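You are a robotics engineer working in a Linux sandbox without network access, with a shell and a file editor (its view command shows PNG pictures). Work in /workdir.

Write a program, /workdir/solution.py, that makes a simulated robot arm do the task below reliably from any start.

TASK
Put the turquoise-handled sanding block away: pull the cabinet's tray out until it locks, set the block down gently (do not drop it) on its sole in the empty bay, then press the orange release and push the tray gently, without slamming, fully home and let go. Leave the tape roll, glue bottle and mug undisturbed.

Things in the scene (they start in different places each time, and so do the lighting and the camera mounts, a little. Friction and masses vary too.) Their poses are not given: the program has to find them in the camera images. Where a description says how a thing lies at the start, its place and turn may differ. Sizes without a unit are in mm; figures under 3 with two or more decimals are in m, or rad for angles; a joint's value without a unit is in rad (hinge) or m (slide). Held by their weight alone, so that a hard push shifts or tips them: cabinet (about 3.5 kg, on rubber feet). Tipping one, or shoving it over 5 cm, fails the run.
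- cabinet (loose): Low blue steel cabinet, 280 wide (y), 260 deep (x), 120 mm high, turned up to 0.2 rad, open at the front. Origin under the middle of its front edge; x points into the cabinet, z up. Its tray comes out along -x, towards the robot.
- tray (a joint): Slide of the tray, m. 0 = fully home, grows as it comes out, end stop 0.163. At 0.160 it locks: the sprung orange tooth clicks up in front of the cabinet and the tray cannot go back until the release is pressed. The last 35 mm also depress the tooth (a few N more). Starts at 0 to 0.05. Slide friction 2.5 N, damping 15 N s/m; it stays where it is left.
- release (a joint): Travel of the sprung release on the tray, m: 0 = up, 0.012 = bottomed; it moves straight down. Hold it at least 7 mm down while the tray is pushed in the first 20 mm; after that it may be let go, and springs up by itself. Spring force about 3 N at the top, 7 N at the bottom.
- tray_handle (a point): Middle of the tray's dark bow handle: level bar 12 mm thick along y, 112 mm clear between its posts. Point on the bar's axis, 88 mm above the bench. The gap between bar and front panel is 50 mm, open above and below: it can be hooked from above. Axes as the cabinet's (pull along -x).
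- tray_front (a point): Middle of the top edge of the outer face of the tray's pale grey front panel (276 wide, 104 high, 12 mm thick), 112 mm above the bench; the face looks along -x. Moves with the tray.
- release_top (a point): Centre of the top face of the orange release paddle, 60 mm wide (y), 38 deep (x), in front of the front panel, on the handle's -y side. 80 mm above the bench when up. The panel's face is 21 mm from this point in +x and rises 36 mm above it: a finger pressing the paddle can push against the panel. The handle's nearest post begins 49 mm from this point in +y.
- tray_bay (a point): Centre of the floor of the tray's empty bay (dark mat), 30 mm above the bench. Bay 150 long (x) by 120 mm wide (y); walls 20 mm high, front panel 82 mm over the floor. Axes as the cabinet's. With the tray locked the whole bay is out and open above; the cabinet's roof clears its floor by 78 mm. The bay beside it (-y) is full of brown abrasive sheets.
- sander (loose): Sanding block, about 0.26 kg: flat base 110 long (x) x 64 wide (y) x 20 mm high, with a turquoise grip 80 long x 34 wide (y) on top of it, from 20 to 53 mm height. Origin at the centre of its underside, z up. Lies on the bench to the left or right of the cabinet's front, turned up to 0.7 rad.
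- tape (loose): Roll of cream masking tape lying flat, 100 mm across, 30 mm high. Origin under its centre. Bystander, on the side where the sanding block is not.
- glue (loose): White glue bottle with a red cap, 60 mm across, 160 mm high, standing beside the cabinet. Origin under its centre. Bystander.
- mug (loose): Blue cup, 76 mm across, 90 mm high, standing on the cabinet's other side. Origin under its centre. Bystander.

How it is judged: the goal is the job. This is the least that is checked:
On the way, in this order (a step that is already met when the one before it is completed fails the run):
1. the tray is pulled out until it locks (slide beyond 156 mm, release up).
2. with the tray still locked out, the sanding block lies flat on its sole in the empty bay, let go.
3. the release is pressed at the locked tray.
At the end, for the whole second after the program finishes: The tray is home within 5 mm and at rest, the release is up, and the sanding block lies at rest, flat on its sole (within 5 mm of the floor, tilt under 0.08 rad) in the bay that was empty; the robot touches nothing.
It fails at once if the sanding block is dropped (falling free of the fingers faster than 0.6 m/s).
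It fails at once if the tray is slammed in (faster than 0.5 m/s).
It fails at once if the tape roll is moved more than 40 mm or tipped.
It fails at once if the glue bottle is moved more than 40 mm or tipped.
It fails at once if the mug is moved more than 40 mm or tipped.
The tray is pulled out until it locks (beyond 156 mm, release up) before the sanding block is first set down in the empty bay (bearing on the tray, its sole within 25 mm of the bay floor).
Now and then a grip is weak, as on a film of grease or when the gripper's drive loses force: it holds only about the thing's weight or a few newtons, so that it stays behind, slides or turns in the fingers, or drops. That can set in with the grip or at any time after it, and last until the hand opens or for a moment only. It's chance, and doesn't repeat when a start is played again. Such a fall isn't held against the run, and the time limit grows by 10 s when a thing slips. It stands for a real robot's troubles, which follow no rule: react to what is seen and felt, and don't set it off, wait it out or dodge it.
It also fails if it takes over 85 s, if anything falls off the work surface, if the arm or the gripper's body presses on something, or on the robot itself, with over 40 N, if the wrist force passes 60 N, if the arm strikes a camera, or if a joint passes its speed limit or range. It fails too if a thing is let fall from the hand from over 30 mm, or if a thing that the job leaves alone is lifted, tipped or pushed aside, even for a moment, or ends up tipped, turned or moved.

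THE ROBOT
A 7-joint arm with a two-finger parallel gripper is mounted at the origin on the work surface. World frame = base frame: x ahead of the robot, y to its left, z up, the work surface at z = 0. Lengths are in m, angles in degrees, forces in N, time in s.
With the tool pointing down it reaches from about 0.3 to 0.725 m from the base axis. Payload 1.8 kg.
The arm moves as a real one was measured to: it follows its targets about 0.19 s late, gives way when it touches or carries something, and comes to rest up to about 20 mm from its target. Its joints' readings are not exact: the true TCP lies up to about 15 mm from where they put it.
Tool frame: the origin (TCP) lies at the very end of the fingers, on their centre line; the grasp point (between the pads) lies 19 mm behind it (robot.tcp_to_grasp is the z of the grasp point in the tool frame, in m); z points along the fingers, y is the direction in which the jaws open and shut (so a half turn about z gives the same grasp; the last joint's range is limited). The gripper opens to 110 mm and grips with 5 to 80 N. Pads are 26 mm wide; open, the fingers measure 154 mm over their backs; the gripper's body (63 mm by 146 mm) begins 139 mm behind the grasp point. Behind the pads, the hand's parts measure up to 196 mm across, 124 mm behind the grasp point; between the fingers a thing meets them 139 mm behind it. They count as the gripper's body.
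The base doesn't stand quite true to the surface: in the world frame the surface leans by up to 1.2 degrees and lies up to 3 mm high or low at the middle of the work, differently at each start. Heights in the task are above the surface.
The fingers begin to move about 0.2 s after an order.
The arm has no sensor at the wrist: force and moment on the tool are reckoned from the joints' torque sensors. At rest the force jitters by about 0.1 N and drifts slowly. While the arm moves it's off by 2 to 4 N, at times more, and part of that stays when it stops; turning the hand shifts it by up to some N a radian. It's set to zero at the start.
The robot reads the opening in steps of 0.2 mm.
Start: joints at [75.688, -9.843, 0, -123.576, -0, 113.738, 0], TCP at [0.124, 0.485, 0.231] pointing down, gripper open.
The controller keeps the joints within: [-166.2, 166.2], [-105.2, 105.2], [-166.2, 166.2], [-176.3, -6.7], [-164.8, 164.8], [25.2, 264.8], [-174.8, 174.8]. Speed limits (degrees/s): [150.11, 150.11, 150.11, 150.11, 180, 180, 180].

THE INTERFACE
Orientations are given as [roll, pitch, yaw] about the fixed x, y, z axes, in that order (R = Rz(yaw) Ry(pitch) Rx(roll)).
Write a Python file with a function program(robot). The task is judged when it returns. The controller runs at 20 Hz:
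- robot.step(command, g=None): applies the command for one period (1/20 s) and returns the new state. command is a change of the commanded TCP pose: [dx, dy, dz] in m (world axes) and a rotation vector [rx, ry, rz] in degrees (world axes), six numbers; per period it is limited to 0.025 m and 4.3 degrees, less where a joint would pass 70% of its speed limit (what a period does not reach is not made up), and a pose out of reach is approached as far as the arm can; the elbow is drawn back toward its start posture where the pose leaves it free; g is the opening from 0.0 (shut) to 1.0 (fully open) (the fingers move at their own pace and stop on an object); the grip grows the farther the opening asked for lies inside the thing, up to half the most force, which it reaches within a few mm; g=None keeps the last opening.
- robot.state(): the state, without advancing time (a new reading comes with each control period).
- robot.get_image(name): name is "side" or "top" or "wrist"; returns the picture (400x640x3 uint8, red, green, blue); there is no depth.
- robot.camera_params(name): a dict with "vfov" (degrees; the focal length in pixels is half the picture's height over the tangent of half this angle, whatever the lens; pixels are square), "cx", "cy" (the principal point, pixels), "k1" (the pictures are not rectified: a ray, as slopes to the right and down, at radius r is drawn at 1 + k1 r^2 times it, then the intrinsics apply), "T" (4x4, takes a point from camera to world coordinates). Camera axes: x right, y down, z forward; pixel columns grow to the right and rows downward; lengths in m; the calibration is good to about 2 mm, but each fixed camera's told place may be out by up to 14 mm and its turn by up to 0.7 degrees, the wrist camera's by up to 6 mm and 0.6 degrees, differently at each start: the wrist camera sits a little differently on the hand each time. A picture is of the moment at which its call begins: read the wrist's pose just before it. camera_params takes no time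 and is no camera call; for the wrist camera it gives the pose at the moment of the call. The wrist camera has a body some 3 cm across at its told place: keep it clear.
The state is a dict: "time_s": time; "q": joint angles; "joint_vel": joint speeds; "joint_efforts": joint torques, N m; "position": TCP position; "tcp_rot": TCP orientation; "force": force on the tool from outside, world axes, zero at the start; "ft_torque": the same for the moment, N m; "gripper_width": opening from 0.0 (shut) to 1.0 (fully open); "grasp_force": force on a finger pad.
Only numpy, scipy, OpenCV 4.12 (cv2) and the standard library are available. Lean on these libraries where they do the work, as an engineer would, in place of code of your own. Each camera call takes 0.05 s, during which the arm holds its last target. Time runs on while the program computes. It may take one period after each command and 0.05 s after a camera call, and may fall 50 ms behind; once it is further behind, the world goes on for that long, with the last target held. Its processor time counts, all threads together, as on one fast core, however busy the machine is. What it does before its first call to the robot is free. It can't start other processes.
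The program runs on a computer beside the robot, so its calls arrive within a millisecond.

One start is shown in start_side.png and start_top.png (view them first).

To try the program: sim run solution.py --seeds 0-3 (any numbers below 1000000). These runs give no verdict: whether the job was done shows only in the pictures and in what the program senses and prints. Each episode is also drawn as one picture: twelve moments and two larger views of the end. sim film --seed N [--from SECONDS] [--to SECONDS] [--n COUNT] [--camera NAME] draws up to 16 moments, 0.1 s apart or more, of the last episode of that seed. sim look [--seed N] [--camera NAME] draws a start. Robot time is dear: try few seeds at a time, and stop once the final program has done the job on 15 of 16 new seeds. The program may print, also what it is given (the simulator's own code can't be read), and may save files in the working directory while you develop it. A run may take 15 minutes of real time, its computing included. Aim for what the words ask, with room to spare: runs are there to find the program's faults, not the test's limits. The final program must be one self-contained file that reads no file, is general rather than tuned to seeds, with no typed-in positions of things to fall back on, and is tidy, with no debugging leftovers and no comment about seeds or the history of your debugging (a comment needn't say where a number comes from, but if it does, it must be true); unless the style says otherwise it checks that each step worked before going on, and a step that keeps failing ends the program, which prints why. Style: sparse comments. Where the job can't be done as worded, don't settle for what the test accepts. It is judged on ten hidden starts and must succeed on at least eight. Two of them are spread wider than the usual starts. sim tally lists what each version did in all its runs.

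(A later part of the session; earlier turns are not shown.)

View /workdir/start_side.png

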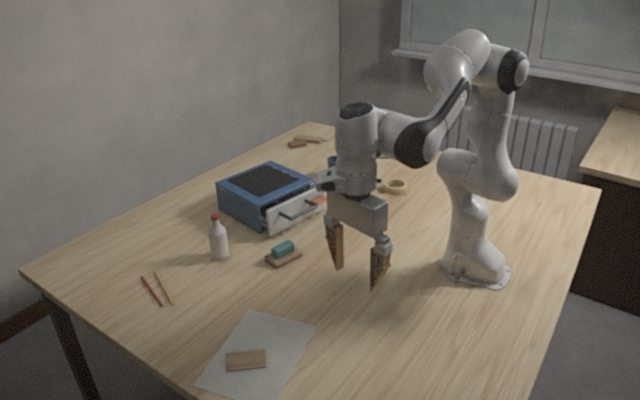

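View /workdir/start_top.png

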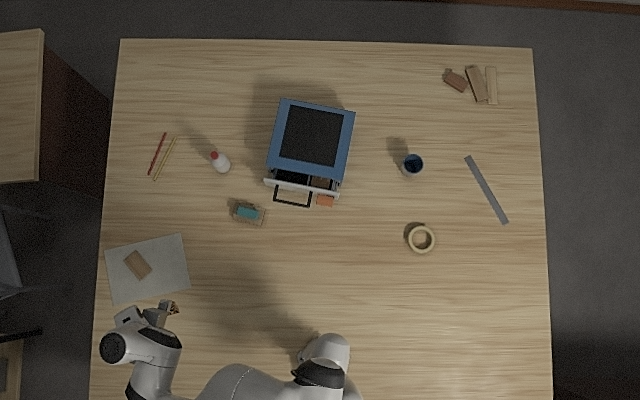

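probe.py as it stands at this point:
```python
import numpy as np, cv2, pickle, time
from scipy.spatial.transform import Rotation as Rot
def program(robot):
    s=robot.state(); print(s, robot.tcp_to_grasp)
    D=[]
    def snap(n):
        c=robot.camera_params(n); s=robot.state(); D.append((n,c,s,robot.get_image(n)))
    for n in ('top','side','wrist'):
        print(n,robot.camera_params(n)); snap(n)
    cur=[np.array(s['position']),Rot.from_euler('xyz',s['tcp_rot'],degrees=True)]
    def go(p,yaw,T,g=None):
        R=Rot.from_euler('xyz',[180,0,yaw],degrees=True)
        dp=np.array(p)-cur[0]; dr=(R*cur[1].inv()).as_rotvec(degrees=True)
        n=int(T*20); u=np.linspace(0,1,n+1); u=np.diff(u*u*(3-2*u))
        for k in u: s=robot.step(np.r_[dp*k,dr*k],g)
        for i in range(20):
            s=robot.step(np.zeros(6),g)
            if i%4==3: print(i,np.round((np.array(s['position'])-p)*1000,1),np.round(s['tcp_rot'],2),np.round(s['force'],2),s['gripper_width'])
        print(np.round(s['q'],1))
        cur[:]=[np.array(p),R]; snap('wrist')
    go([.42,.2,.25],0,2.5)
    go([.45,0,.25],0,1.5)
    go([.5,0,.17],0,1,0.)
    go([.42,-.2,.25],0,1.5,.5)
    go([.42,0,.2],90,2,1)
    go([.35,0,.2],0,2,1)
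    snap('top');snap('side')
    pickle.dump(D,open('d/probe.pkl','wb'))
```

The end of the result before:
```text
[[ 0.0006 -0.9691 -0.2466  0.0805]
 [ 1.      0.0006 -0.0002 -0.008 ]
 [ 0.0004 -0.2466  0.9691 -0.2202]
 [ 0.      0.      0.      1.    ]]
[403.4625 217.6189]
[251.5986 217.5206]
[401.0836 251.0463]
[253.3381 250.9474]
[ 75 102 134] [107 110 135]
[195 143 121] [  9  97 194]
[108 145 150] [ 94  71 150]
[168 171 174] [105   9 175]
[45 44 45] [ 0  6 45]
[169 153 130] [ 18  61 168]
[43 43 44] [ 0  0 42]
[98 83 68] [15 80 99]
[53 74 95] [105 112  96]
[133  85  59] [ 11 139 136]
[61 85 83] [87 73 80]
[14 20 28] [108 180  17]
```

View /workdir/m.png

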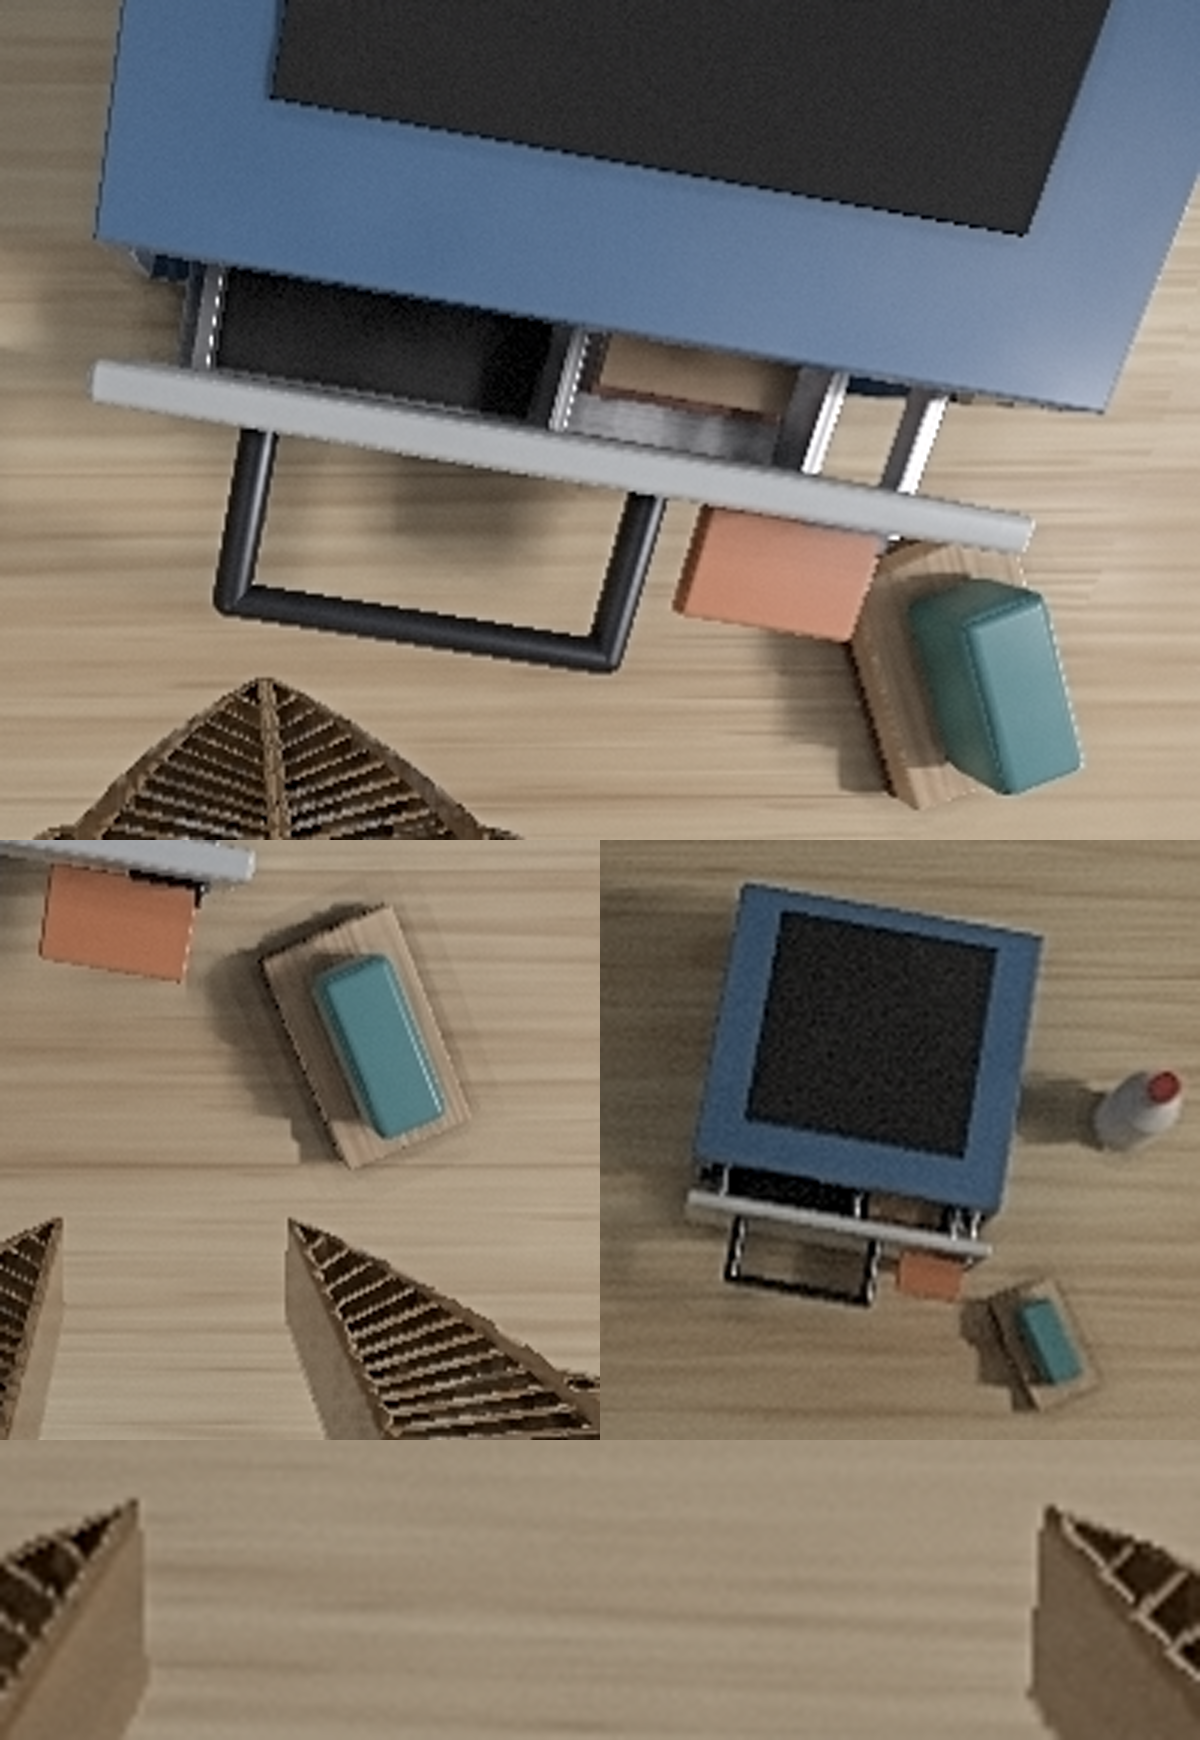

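```bash
cd /workdir; cat > grab.py <<'E'
import pickle,time
def program(robot):
    D=[]
    for n in ('top','side','wrist'):
        c=robot.camera_params(n); s=robot.state(); D.append((n,c,s,robot.get_image(n)))
    k='%.3f'%D[0][1]['cx']; print(k)
    pickle.dump(D,open('d/g_%s.pkl'%k,'wb'))
E
sim run grab.py --seeds 0-11 | grep -v -e peaks -e drawn -e printed | paste - -
cat > t.py <<'E'
import cv2,numpy as np,pickle,glob
from scipy.spatial.transform import Rotation as Rot
np.set_printoptions(precision=4,suppress=True,linewidth=200)
z=lambda im,x,y,w,h,k:cv2.resize(im[y:y+h,x:x+w,::-1],None,fx=k,fy=k,interpolation=cv2.INTER_CUBIC)
A=[];B=[]
for fn in sorted(glob.glob('d/g_*')):
  D=pickle.load(open(fn,'rb'))
  n,c,s,im=D[2]
  R=Rot.from_euler('xyz',s['tcp_rot'],degrees=True).as_matrix();H=np.eye(4);H[:3,:3]=R;H[:3,3]=s['position']
  X=np.linalg.inv(H)@c['T'];print(fn,X[:3,3],Rot.from_matrix(X[:3,:3]).as_euler('xyz',degrees=True),np.array([c['vfov'],c['cx'],c['cy'],c['k1']]))
  f=200/np.tan(np.radians(c['vfov']/2)); im=im.copy()
  for p in ([.011,.055,0],[.011,-.055,0],[-.011,.055,0],[-.011,-.055,0]):
    q=np.linalg.inv(X)@np.r_[p,1];u=np.round(q[:2]/q[2]*f+[c['cx'],c['cy']]).astype(int); im[u[1],u[0]]=(255,0,0)
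  A.append(z(im,220,205,200,60,3)); B.append(z(D[0][3],180,70,300,200,4/3))
cv2.imwrite('m.png',np.vstack([np.hstack(A[i:i+2]) for i in range(0,12,2)]))
cv2.imwrite('m2.png',np.vstack([np.hstack(B[i:i+3]) for i in range(0,12,3)]))
E
python3 t.py
```

View /workdir/m.png

View /workdir/m2.png

```text
seed 0: ran (1.45 s)	    320.525
seed 1: ran (1.45 s)	    320.525
seed 2: ran (1.45 s)	    320.525
seed 3: ran (1.45 s)	    320.525
seed 4: ran (1.45 s)	    320.525
seed 5: ran (1.45 s)	    320.525
seed 6: ran (1.45 s)	    320.525
seed 7: ran (1.45 s)	    320.525
seed 8: ran (1.45 s)	    320.525
seed 9: ran (1.45 s)	    320.525
seed 10: ran (1.45 s)	    320.525
seed 11: ran (1.45 s)	    320.525
12 run	
d/g_320.525.pkl [ 0.0805 -0.0079 -0.2202] [-14.2761  -0.0191  89.9738] [ 64.3983 316.4719 202.2535   0.0056]
Traceback (most recent call last):
  File "/workdir/t.py", line 15, in <module>
    cv2.imwrite('m.png',np.vstack([np.hstack(A[i:i+2]) for i in range(0,12,2)]))
                                   ~~~~~~~~~^^^^^^^^^^
ValueError: need at least one array to concatenate
```

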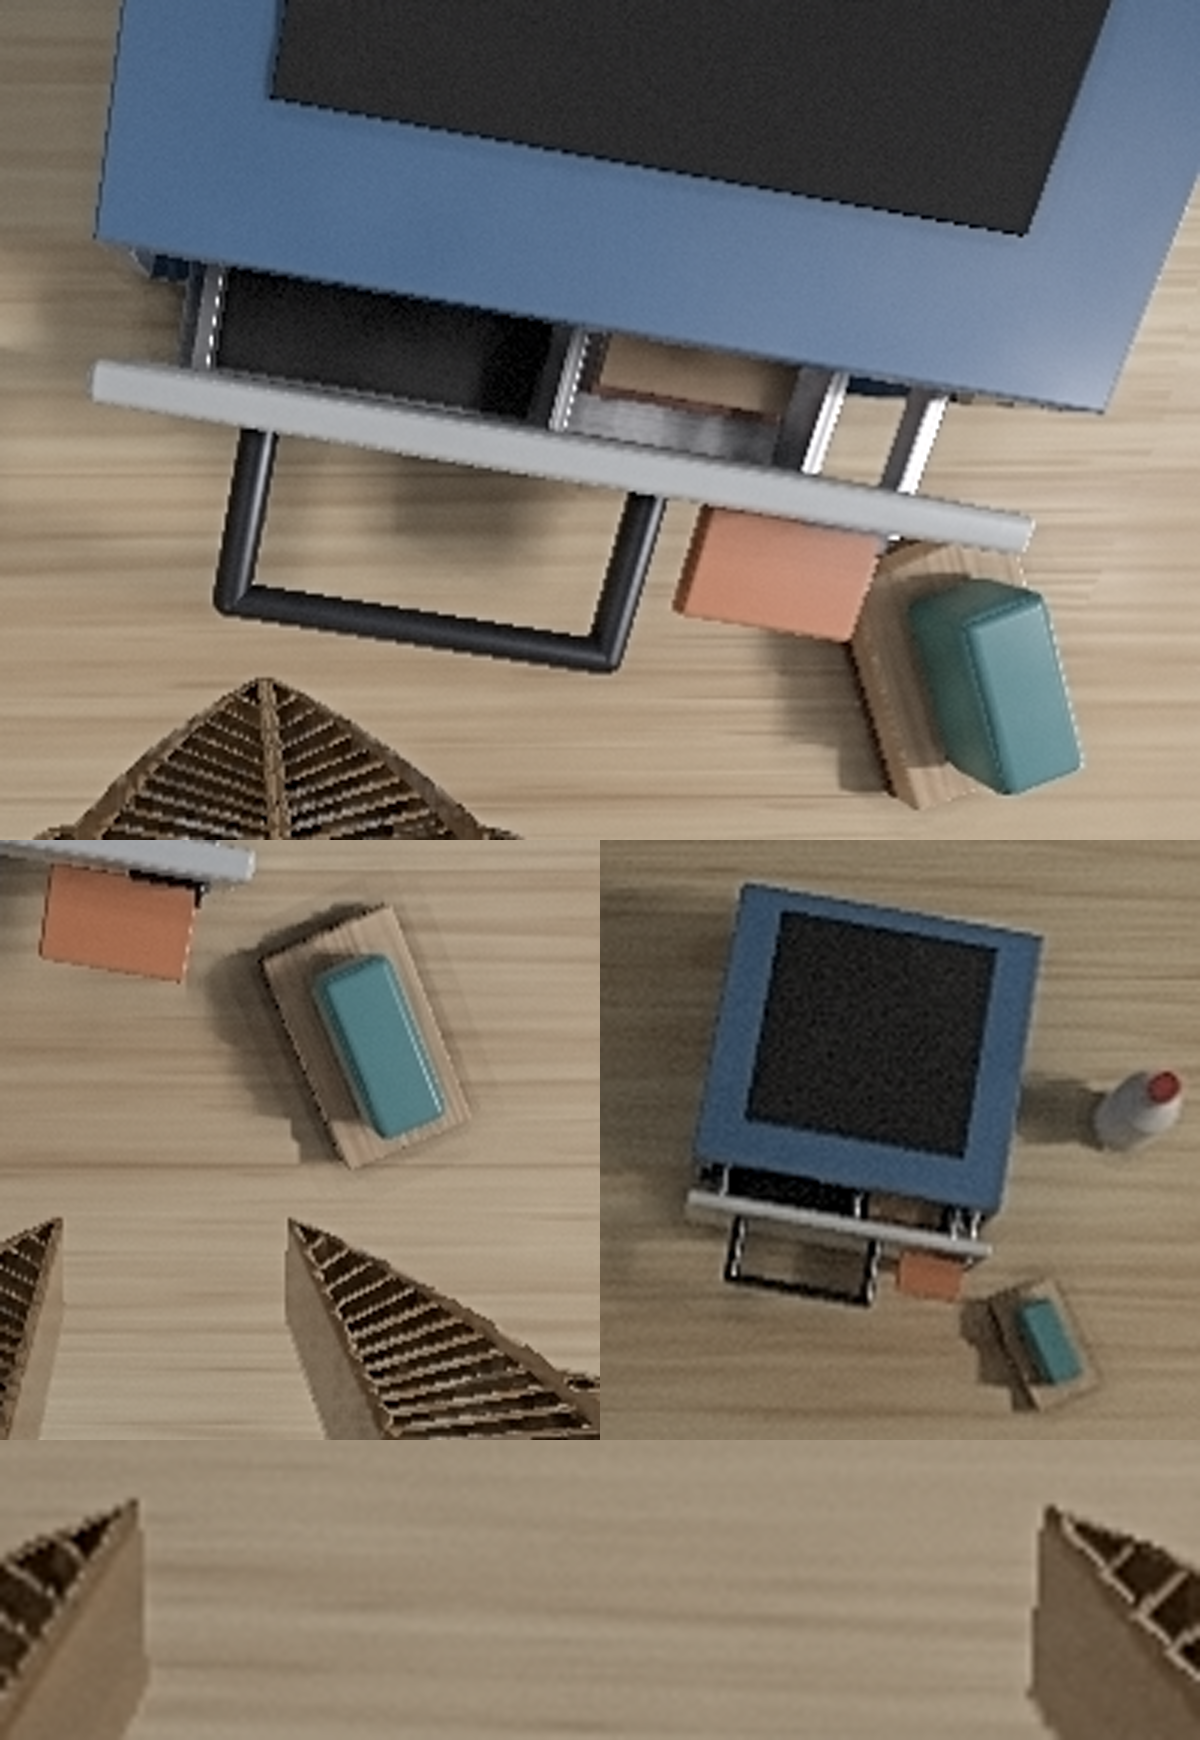

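```text
The path /workdir/m2.png does not exist. Please provide a valid path.
```

```bash
cd /workdir; rm d/g_*; sed -i "s/k='%.3f'%D\[0\]\[1\]\['cx'\]/k=str(int(D[0][3].sum()))/" grab.py; sim run grab.py --seeds 0-11 | grep -v -e peaks -e drawn -e printed | paste - - ; python3 t.py
```

View /workdir/m.png

View /workdir/m2.png

```text
seed 0: ran (1.45 s)	    69309071
seed 1: ran (1.45 s)	    66564087
seed 2: ran (1.45 s)	    67107424
seed 3: ran (1.45 s)	    70055981
seed 4: ran (1.45 s)	    69438769
seed 5: ran (1.45 s)	    67717129
seed 6: ran (1.45 s)	    71852799
seed 7: ran (1.45 s)	    70931605
seed 8: ran (1.45 s)	    69302630
seed 9: ran (1.45 s)	    65349513
seed 10: ran (1.45 s)	    69188518
seed 11: ran (1.45 s)	    69071963
12 run	
d/g_65349513.pkl [ 0.0805 -0.008  -0.2202] [-14.2801  -0.0208  89.9717] [ 64.3983 316.4719 202.2535   0.0056]
d/g_66564087.pkl [ 0.0805 -0.0079 -0.2202] [-14.2816  -0.02    89.9747] [ 64.3983 316.4719 202.2535   0.0056]
d/g_67107424.pkl [ 0.0805 -0.0079 -0.2202] [-14.2817  -0.0224  89.9742] [ 64.3983 316.4719 202.2535   0.0056]
d/g_67717129.pkl [ 0.0805 -0.0079 -0.2202] [-14.2743  -0.0178  89.9748] [ 64.3983 316.4719 202.2535   0.0056]
d/g_69071963.pkl [ 0.0805 -0.0079 -0.2202] [-14.2761  -0.0191  89.9738] [ 64.3983 316.4719 202.2535   0.0056]
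d/g_69188518.pkl [ 0.0805 -0.008  -0.2202] [-14.2785  -0.0168  89.9673] [ 64.3983 316.4719 202.2535   0.0056]
d/g_69302630.pkl [ 0.0805 -0.008  -0.2202] [-14.2815  -0.0178  89.9687] [ 64.3983 316.4719 202.2535   0.0056]
d/g_69309071.pkl [ 0.0805 -0.008  -0.2202] [-14.2762  -0.0167  89.9645] [ 64.3983 316.4719 202.2535   0.0056]
d/g_69438769.pkl [ 0.0805 -0.008  -0.2202] [-14.2768  -0.0169  89.9695] [ 64.3983 316.4719 202.2535   0.0056]
d/g_70055981.pkl [ 0.0805 -0.008  -0.2201] [-14.2822  -0.0165  89.9657] [ 64.3983 316.4719 202.2535   0.0056]
d/g_70931605.pkl [ 0.0805 -0.008  -0.2202] [-14.2799  -0.0159  89.9683] [ 64.3983 316.4719 202.2535   0.0056]
d/g_71852799.pkl [ 0.0805 -0.008  -0.2202] [-14.2792  -0.0164  89.9685] [ 64.3983 316.4719 202.2535   0.0056]
```

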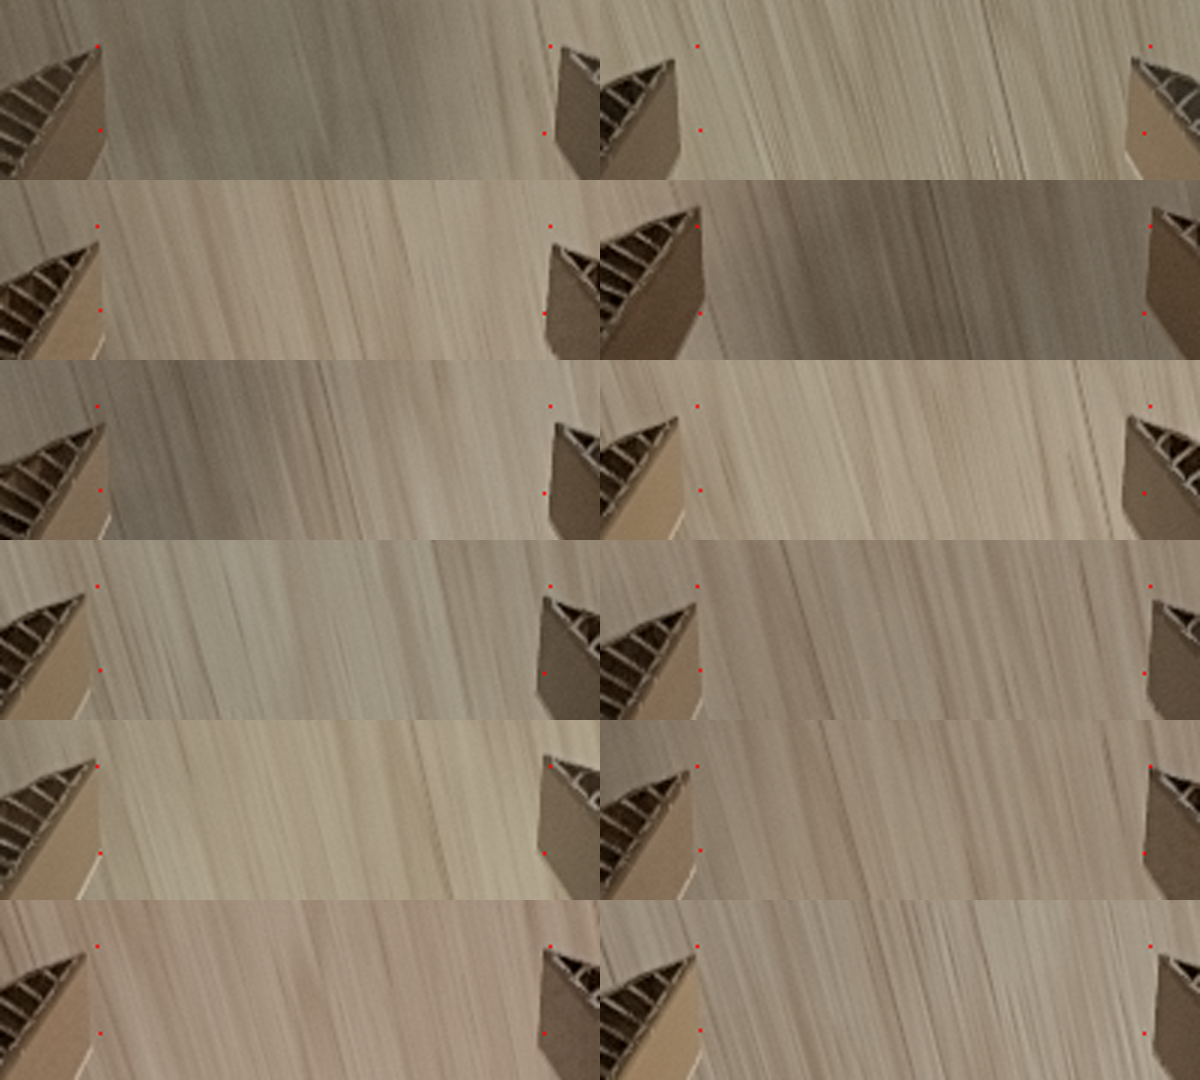

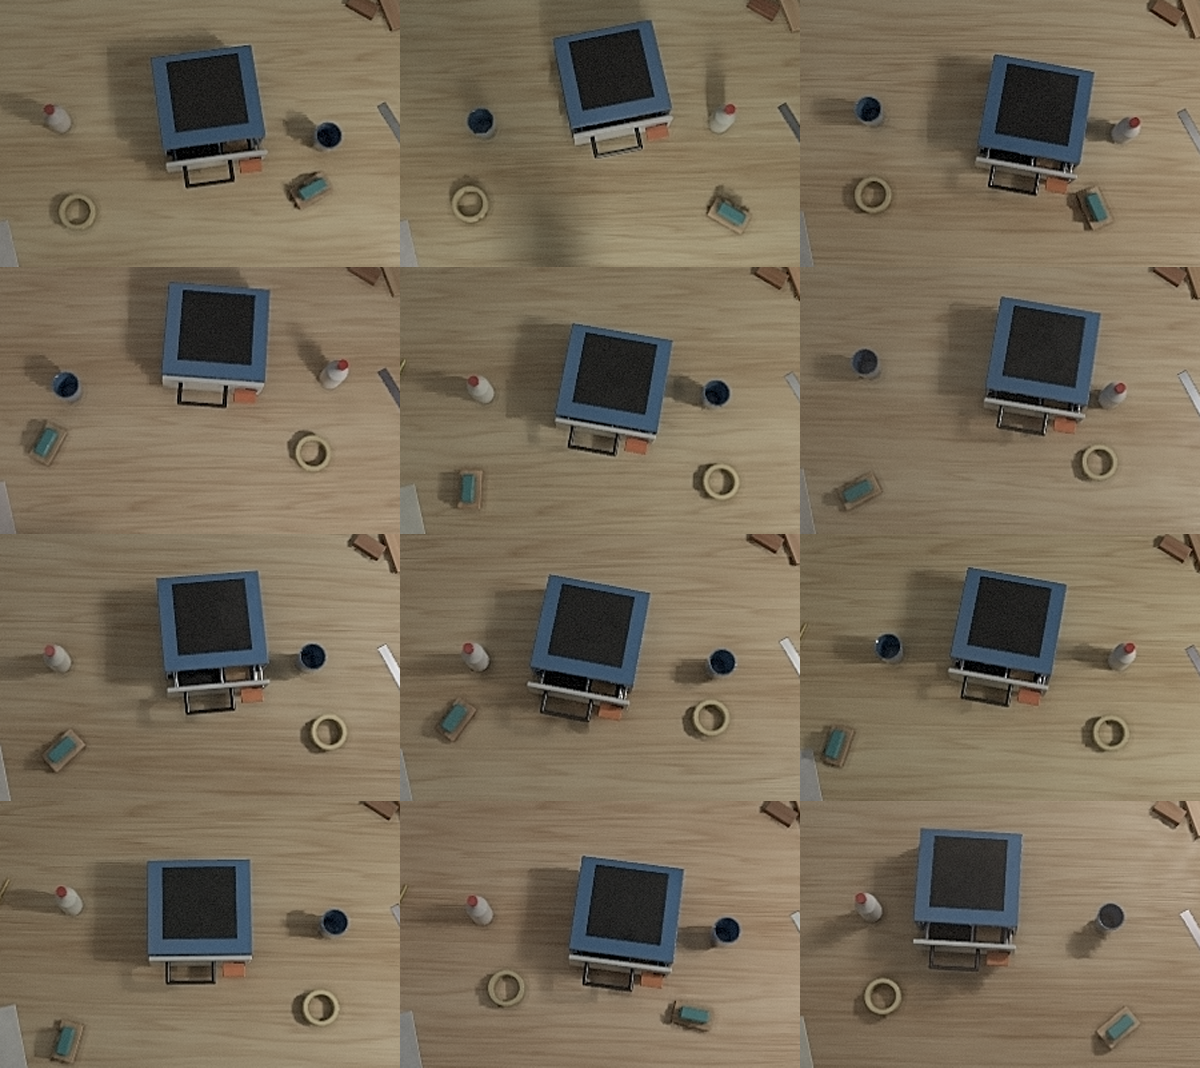

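```bash
cd /workdir; cat > vis.py <<'E'
"""Put the sanding block away in the cabinet's tray."""
from collections import deque
from itertools import product

import cv2
import numpy as np
from scipy.ndimage import map_coordinates
from scipy.optimize import least_squares
from scipy.spatial.transform import Rotation

cv2.setNumThreads(1)
UP = np.array([0.0, 0.0, 1.0])
STROKE = 0.110

# Cabinet frame, tray home; in m.
ROOF_Z, PANEL_Z, BAR_Z, FLOOR_Z = 0.120, 0.112, 0.088, 0.030
FACE_X = -0.012
BAR_X = FACE_X - 0.056
HANDLE_Y = 0.020
RELEASE = np.array([FACE_X - 0.021, HANDLE_Y - 0.117, 0.080])
BAY = np.array([0.078, 0.050, FLOOR_Z])
MAT_X, MAT_Y = 0.040, 0.100


class Failure(Exception):
    pass


def unit(v):
    return v / np.linalg.norm(v, axis=-1, keepdims=True)


def half_turn(angle):
    return (angle + np.pi / 2) % np.pi - np.pi / 2


def sample(image, px):
    return map_coordinates(image, [px[..., 1], px[..., 0]], order=1, mode="nearest")


class View:
    """A picture together with its camera model."""

    def __init__(self, params, image, shift=(0, 0, 0)):
        self.image = image
        self.f = image.shape[0] / 2 / np.tan(np.radians(params["vfov"] / 2))
        self.centre = np.array([params["cx"], params["cy"]])
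        self.k1 = params["k1"]
        pose = np.array(params["T"])
        self.R = pose[:3, :3]
        self.eye = pose[:3, 3] + self.R @ shift

    def project(self, points):
        p = (points - self.eye) @ self.R
        s = p[..., :2] / p[..., 2:]
        return self.centre + self.f * s * (1 + self.k1 * (s * s).sum(-1, keepdims=True))

    def on_plane(self, px, z):
        s = drawn = (px - self.centre) / self.f
        for _ in range(4):
            s = drawn / (1 + self.k1 * (s * s).sum(-1, keepdims=True))
        ray = np.concatenate([s, np.ones_like(s[..., :1])], -1) @ self.R.T
        return self.eye + ray * (z - self.eye[2]) / ray[..., 2:]

    def blobs(self, colour, min_area):
        """Outlines of the patches within an HSV range, largest first."""
        hsv = cv2.cvtColor(cv2.GaussianBlur(self.image, (3, 3), 0), cv2.COLOR_RGB2HSV)
        mask = cv2.morphologyEx(cv2.inRange(hsv, *colour), cv2.MORPH_OPEN, np.ones((3, 3)))
        found = cv2.findContours(mask, cv2.RETR_EXTERNAL, cv2.CHAIN_APPROX_NONE)[0]
        found = sorted(found, key=cv2.contourArea, reverse=True)
        return [c[:, 0].astype(np.float32) for c in found if cv2.contourArea(c) >= min_area]

    def rectangle(self, outline, z):
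        """Centre, (long, short) size and long-side heading of an outline at height z."""
        flat = (1000 * self.on_plane(outline, z)[:, :2]).astype(np.float32)
        centre, (a, b), angle = cv2.minAreaRect(flat)
        heading = half_turn(np.radians(angle if a > b else angle + 90))
        return np.r_[np.array(centre) / 1000, z], np.array([max(a, b), min(a, b)]) / 1000, heading


BLUE = ((98, 45, 35), (122, 255, 255))
TURQUOISE = ((72, 40, 35), (99, 255, 255))
ORANGE = ((2, 85, 80), (13, 255, 255))


def camera_shift(views, rotation, tcp):
    """Offset of the wrist camera from its told place, from the backs of the open fingers."""
    grey = np.mean([np.log(v.image.mean(2) + 20) for v in views], 0)
    grey = cv2.GaussianBlur(grey, (0, 0), 0.8)
    offsets = np.array(list(product(np.arange(-14, 14.1, 0.5), repeat=2)))
    score = 0
    for side in (-1, 1):
        tip = tcp + rotation.apply([0.0115, side * STROKE / 2, 0])
        back = views[0].project(tip) + np.outer(np.arange(3, 45), [side, FINGER_SLOPE]) - [0, 1]
        px = back + offsets[:, None]
        score += np.minimum(sample(grey, px - [0, 1.2]) - sample(grey, px + [0, 1.2]), 0.3).sum(1)
    depth = (tip - views[0].eye) @ views[0].R[:, 2]
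    return np.r_[-offsets[np.argmax(score)] * depth / views[0].f, 0]
FINGER_SLOPE=0.48

class Cabinet:
    """Pose of the cabinet and slide of its tray: x, y, z, roll, pitch, yaw, slide."""

    def __init__(self, pose):
        self.pose = np.array(pose, float)
        self.R = Rotation.from_euler("xyz", self.pose[3:6]).as_matrix()
        self.yaw, self.slide = self.pose[5:]
        self.inward = self.R[:, 0]

    def point(self, p, on_tray=1.0):
        return self.pose[:3] + np.asarray(p) @ self.R.T - on_tray * self.slide * self.inward

    def in_tray(self, p):
        return (p - self.point([0, 0, 0])) @ self.R


def cabinet_edges():
    """Edge samples: point, direction to the side where the cue is high, on tray, cue."""
    blue, pale, orange, bar = range(4)
    rx, ry, rz = RELEASE
    edges = [
        ((0, -0.13), (0, 0.13), ROOF_Z, (1, 0), 0, blue, 24),
        ((MAT_X, -0.09), (MAT_X, 0.09), ROOF_Z+.002, (-1, 0), 0, pale, 20),
        ((BAR_X, HANDLE_Y - 0.05), (BAR_X, HANDLE_Y + 0.05), BAR_Z, (1, 0), 1, bar, 20),
        ((FACE_X + 0.012, -0.01), (FACE_X + 0.012, 0.10), PANEL_Z, (-1, 0), 1, pale, 14),
        ((rx - 0.019, ry - 0.024), (rx - 0.019, ry + 0.024), rz, (1, 0), 1, orange, 12),
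    ]
    for s in (-1, 1):
        post, paddle = HANDLE_Y + s * 0.062, ry + s * 0.030
        edges += [
            ((0.008, s * 0.14), (0.15, s * 0.14), ROOF_Z, (0, -s), 0, blue, 24),
            ((MAT_X + 0.008, s * MAT_Y), (0.15, s * MAT_Y), ROOF_Z+.002, (0, s), 0, pale, 20),
            ((BAR_X + 0.012, post), (BAR_X + 0.040, post), BAR_Z, (0, 1), 1, bar, 10),
            ((rx - 0.014, paddle), (rx + 0.006, paddle), rz, (0, -s), 1, orange, 8),
        ]
    rows = [(*p, z, *normal, 0, on_tray, cue, i)
            for i, (a, b, z, normal, on_tray, cue, count) in enumerate(edges) for p in np.linspace(a, b, count)]
    rows = np.array(rows)
    global EID; EID=rows[:,8].astype(int) #DBG
    return rows[:, :3], rows[:, 3:6], rows[:, 6:7], rows[:, 7].astype(int)


def spot_cabinet(view):
    """Rough pose from the overhead picture."""
    for outline in view.blobs(BLUE, 500):
        centre, size, heading = view.rectangle(outline, ROOF_Z)
        if np.abs(size - [0.28, 0.26]).max() < 0.04:
            break
    else:
        raise Failure("the cabinet is not to be seen")
    yaw = half_turn(2 * heading) / 2
    origin = centre - [0.13 * np.cos(yaw), 0.13 * np.sin(yaw), ROOF_Z]
    slides = np.arange(-0.01, 0.17, 0.002)
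    patch = RELEASE + list(product(np.linspace(-0.017, 0.017, 9), np.linspace(-0.025, 0.025, 9), [0]))
    poses = [Cabinet([*origin, 0, 0, yaw, s]) for s in slides]
    red, green, _ = cv2.split(view.image.astype(np.float32))
    return max(poses, key=lambda c: sample(red - green, view.project(c.point(patch))).mean())


def fit_cabinet(view, guess, search=0.024):
    """Fit the edge model to a wrist picture; None if it does not match."""
    points, normals, on_tray, cue = cabinet_edges()
    r, g, b = cv2.split(cv2.GaussianBlur(view.image.astype(np.float32), (0, 0), 0.8))
    cues = [(b - r) / 30, b / 50, (r - g) / 25, -np.log(r + 20)]

    def pixels(cabinet):
        px = view.project(cabinet.point(points, on_tray))
        return px, view.project(cabinet.point(points + 0.001 * normals, on_tray)) - px

    def response(px, mm, reach):
        out = np.zeros(px.shape[:-1])
        for k, image in enumerate(cues):
            p, step = px[:, cue == k], mm[cue == k]
            d = reach * unit(step)
            if k < 3:
                out[:, cue == k] = sample(image, p + d) - sample(image, p - d)
            else:
                out[:, cue == k] = sum(sample(image, p + s * (6 * step - d))
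                                       - sample(image, p + s * (6 * step + d)) for s in (-1, 1))
        return out

    def score(pose):
        px, mm = pixels(Cabinet(pose))
        scale = view.f / np.linalg.norm(pose[:3] + ROOF_Z * UP - view.eye)
        total = np.clip(response(px + scale * shifts[:, None], mm, 3), -1, 1).sum(1)
        return total.max(), pose + np.r_[view.R[:, :2] @ shifts[total.argmax()], 0, 0, 0, 0]

    shifts = np.array(list(product(np.arange(-search, search + 1e-6, 0.003), repeat=2)))
    starts = [guess.pose + [0, 0, dz, 0, 0, 0, ds] for dz in (-0.01, 0, 0.01) for ds in (-0.008, 0, 0.008)]
    pose = max(map(score, starts), key=lambda s: s[0])[1]
    for span in (8, 5, 3, 2):
        px, mm = pixels(Cabinet(pose))
        across = unit(mm)
        offsets = np.arange(-span, span + 0.1, 0.25)
        strength = response(px + offsets[:, None, None] * across, mm, 1)
        found = px + offsets[strength.argmax(0), None] * across
        shown = ((px > 10) & (px < np.array(b.shape[::-1]) - 10)).all(1)
        use = shown & (strength.max(0) > 0.2)

        def misfit(p):
            return ((view.project(Cabinet(p).point(points, on_tray)) - found) * across).sum(1)[use]

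        pose = least_squares(lambda p: np.r_[misfit(p), p[3:5] / 0.015, (p - pose) / 0.05], pose,
                             loss="soft_l1", f_scale=0.5, x_scale=0.01, max_nfev=12).x
    good = np.abs(misfit(pose)) < 1.5
    global INFO; INFO=dict(frac=good.sum()/shown.sum(),res={int(i):round(float(np.median((misfit(pose)/np.linalg.norm(mm,axis=1)[use])[EID[use]==i])),1) for i in set(EID[use])},found=found[use],px=pixels(Cabinet(pose))[0]) #DBG
    if good.sum() < 0.6 * shown.sum() or (good & (on_tray[use, 0] > 0)).sum() < 30:
        return None
    return Cabinet(pose)
E
cat > t.py <<'E'
import vis,pickle,glob,time
from vis import *
np.set_printoptions(precision=4,suppress=True,linewidth=200)
A=[]
for fn in sorted(glob.glob('d/g_*')):
  D=pickle.load(open(fn,'rb'))
  v=View(D[0][1],D[0][3]); c=spot_cabinet(v)
  n,p,s,im=D[2];R=Rotation.from_euler('xyz',s['tcp_rot'],degrees=True)
  sh=camera_shift([View(p,im)],R,s['position'])
  print(c.pose,v.rectangle(v.blobs(BLUE,500)[0],.12)[1],[(c.in_tray(r[0])[:2]-[c.slide,0],r[0][:2],r[1],round(r[2],2)) for r in [v.rectangle(b,.045) for b in v.blobs(TURQUOISE,30)]],sh*1000)
  w=View(p,im,sh);z=cv2.resize(im[205:265,220:420,::-1],None,fx=3,fy=3)
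  for a,b in product((-1,1),repeat=2):
    u=w.project(s['position']+R.apply([a*.0115,b*.055,0]));cv2.circle(z,tuple(np.round((u-[220,205])*3+1).astype(int)),2,(0,0,255),-1)
  A.append(z)
cv2.imwrite('m2.png',np.vstack([np.hstack(A[i:i+2]) for i in range(0,12,2)]))
D=pickle.load(open('d/probe.pkl','rb'))
c0=spot_cabinet(View(D[0][1],D[0][3]));print(c0.pose);A=[]
for i in (4,5,6):
  v=View(D[i][1],D[i][3]);t=time.process_time();c=fit_cabinet(v,c0);print(time.process_time()-t,c and c.pose,vis.INFO['frac'],vis.INFO['res'])
  z=cv2.resize(v.image[:250,:,::-1],None,fx=2,fy=2)
  for k,col in (('found',(0,255,0)),('px',(0,0,255))):
    for u in vis.INFO[k]: cv2.circle(z,tuple(np.round(u*2+.5).astype(int)),1,col,-1)
  A.append(z)
cv2.imwrite('m.png',np.vstack(A))
E
python3 t.py
```

View /workdir/m.png

View /workdir/m2.png

```text
[ 0.6352 -0.0424  0.      0.      0.      0.1     0.034 ] [0.2752 0.2626] [(array([-0.1473, -0.2608]), array([ 0.5147, -0.3166]), array([0.0765, 0.0298]), np.float64(-1.14))] [-2.5389  0.3627  0.    ]
[ 0.6719 -0.0462  0.      0.      0.      0.1802  0.014 ] [0.2747 0.2594] [(array([-0.3025, -0.2512]), array([ 0.4193, -0.3476]), array([0.0726, 0.0326]), np.float64(1.0))] [ 4.3523 -2.5388  0.    ]
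[ 0.5994 -0.0871  0.      0.      0.     -0.1741  0.028 ] [0.2804 0.2648] [(array([-0.0933, -0.214 ]), array([ 0.4704, -0.2817]), array([0.0727, 0.0321]), np.float64(0.45))] [ 0.3627 -3.9895  0.    ]
[ 0.6942 -0.0493  0.      0.      0.     -0.0983  0.002 ] [0.2732 0.2588] [(array([-0.1954,  0.4471]), array([0.5436, 0.4148]), array([0.0724, 0.0355]), np.float64(-0.46))] [-1.451   5.4413  0.    ]
[ 0.5653 -0.0071  0.      0.      0.     -0.1788  0.004 ] [0.2767 0.2625] [(array([-0.2292,  0.3485]), array([0.4017, 0.3766]), array([0.0704, 0.0297]), np.float64(0.02))] [-1.8138 -3.9903  0.    ]
[ 0.6362 -0.1032  0.      0.      0.     -0.1383  0.024 ] [0.274  0.2604] [(array([-0.3241,  0.4458]), array([0.3766, 0.383 ]), array([0.0711, 0.0267]), np.float64(-1.08))] [ 4.3525 -2.539   0.    ]
[ 0.6457 -0.0686  0.      0.      0.      0.1098  0.042 ] [0.2775 0.2621] [(array([-0.1762,  0.4398]), array([0.4224, 0.3492]), array([0.0718, 0.0315]), np.float64(-0.75))] [ 3.6268 -1.8134  0.    ]
[ 0.6246  0.0357  0.      0.      0.     -0.1993  0.042 ] [0.2778 0.2661] [(array([-0.1622,  0.3299]), array([0.5309, 0.3911]), array([0.074 , 0.0347]), np.float64(-0.61))] [-2.1765 -3.2647  0.    ]
[ 0.6463  0.0127  0.      0.      0.     -0.1743  0.026 ] [0.273  0.2576] [(array([-0.2805,  0.4157]), array([0.4421, 0.4708]), array([0.0732, 0.0346]), np.float64(-0.29))] [-0.7254  2.9016  0.    ]
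[0.5725 0.0065 0.     0.     0.     0.0228 0.004 ] [0.2763 0.2604] [(array([-0.2278,  0.3687]), array([0.3363, 0.3699]), array([0.0734, 0.0328]), np.float64(-0.24))] [-0. -0.  0.]
[ 0.592  -0.0438  0.      0.      0.     -0.1045  0.016 ] [0.2771 0.2638] [(array([-0.1192, -0.2188]), array([ 0.4506, -0.249 ]), array([0.0744, 0.0302]), np.float64(1.4))] [ 0.7254 -0.3627  0.    ]
[ 0.6776  0.0758  0.      0.      0.     -0.0398  0.052 ] [0.2734 0.2594] [(array([-0.2468, -0.4385]), array([ 0.4136, -0.3526]), array([0.0659, 0.0257]), np.float64(-0.79))] [-2.1761 -1.0881  0.    ]
[ 0.5994 -0.0871  0.      0.      0.     -0.1741  0.028 ]
0.10718635999999981 [ 0.5881 -0.1026  0.005  -0.0014 -0.0521 -0.1795  0.0294] 0.92 {0: -0.5, 1: -0.3, 2: 0.3, 3: 0.6, 4: 0.2, 5: 0.3, 6: -0.3, 7: 0.0, 8: -0.8, 9: -2.0, 11: -0.2, 12: 0.9}
0.10837642999999986 [ 0.5887 -0.099   0.0031 -0.0055 -0.0444 -0.1745  0.0305] 0.8466666666666667 {0: -0.3, 1: -0.3, 2: 0.5, 3: 0.6, 4: -0.2, 5: 1.4, 6: -0.3, 7: -0.1, 8: -0.3, 9: -1.5, 10: 1.5, 11: -0.7, 12: 1.6}
0.10536699000000005 [ 0.5817 -0.1008 -0.0024  0.0044 -0.0217 -0.1778  0.0293] 0.9112903225806451 {0: -0.2, 1: 0.0, 2: 0.3, 3: 0.1, 4: -0.3, 5: 2.1, 6: -2.0, 7: -0.8, 8: -1.1, 11: 0.3, 12: 0.2}
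```

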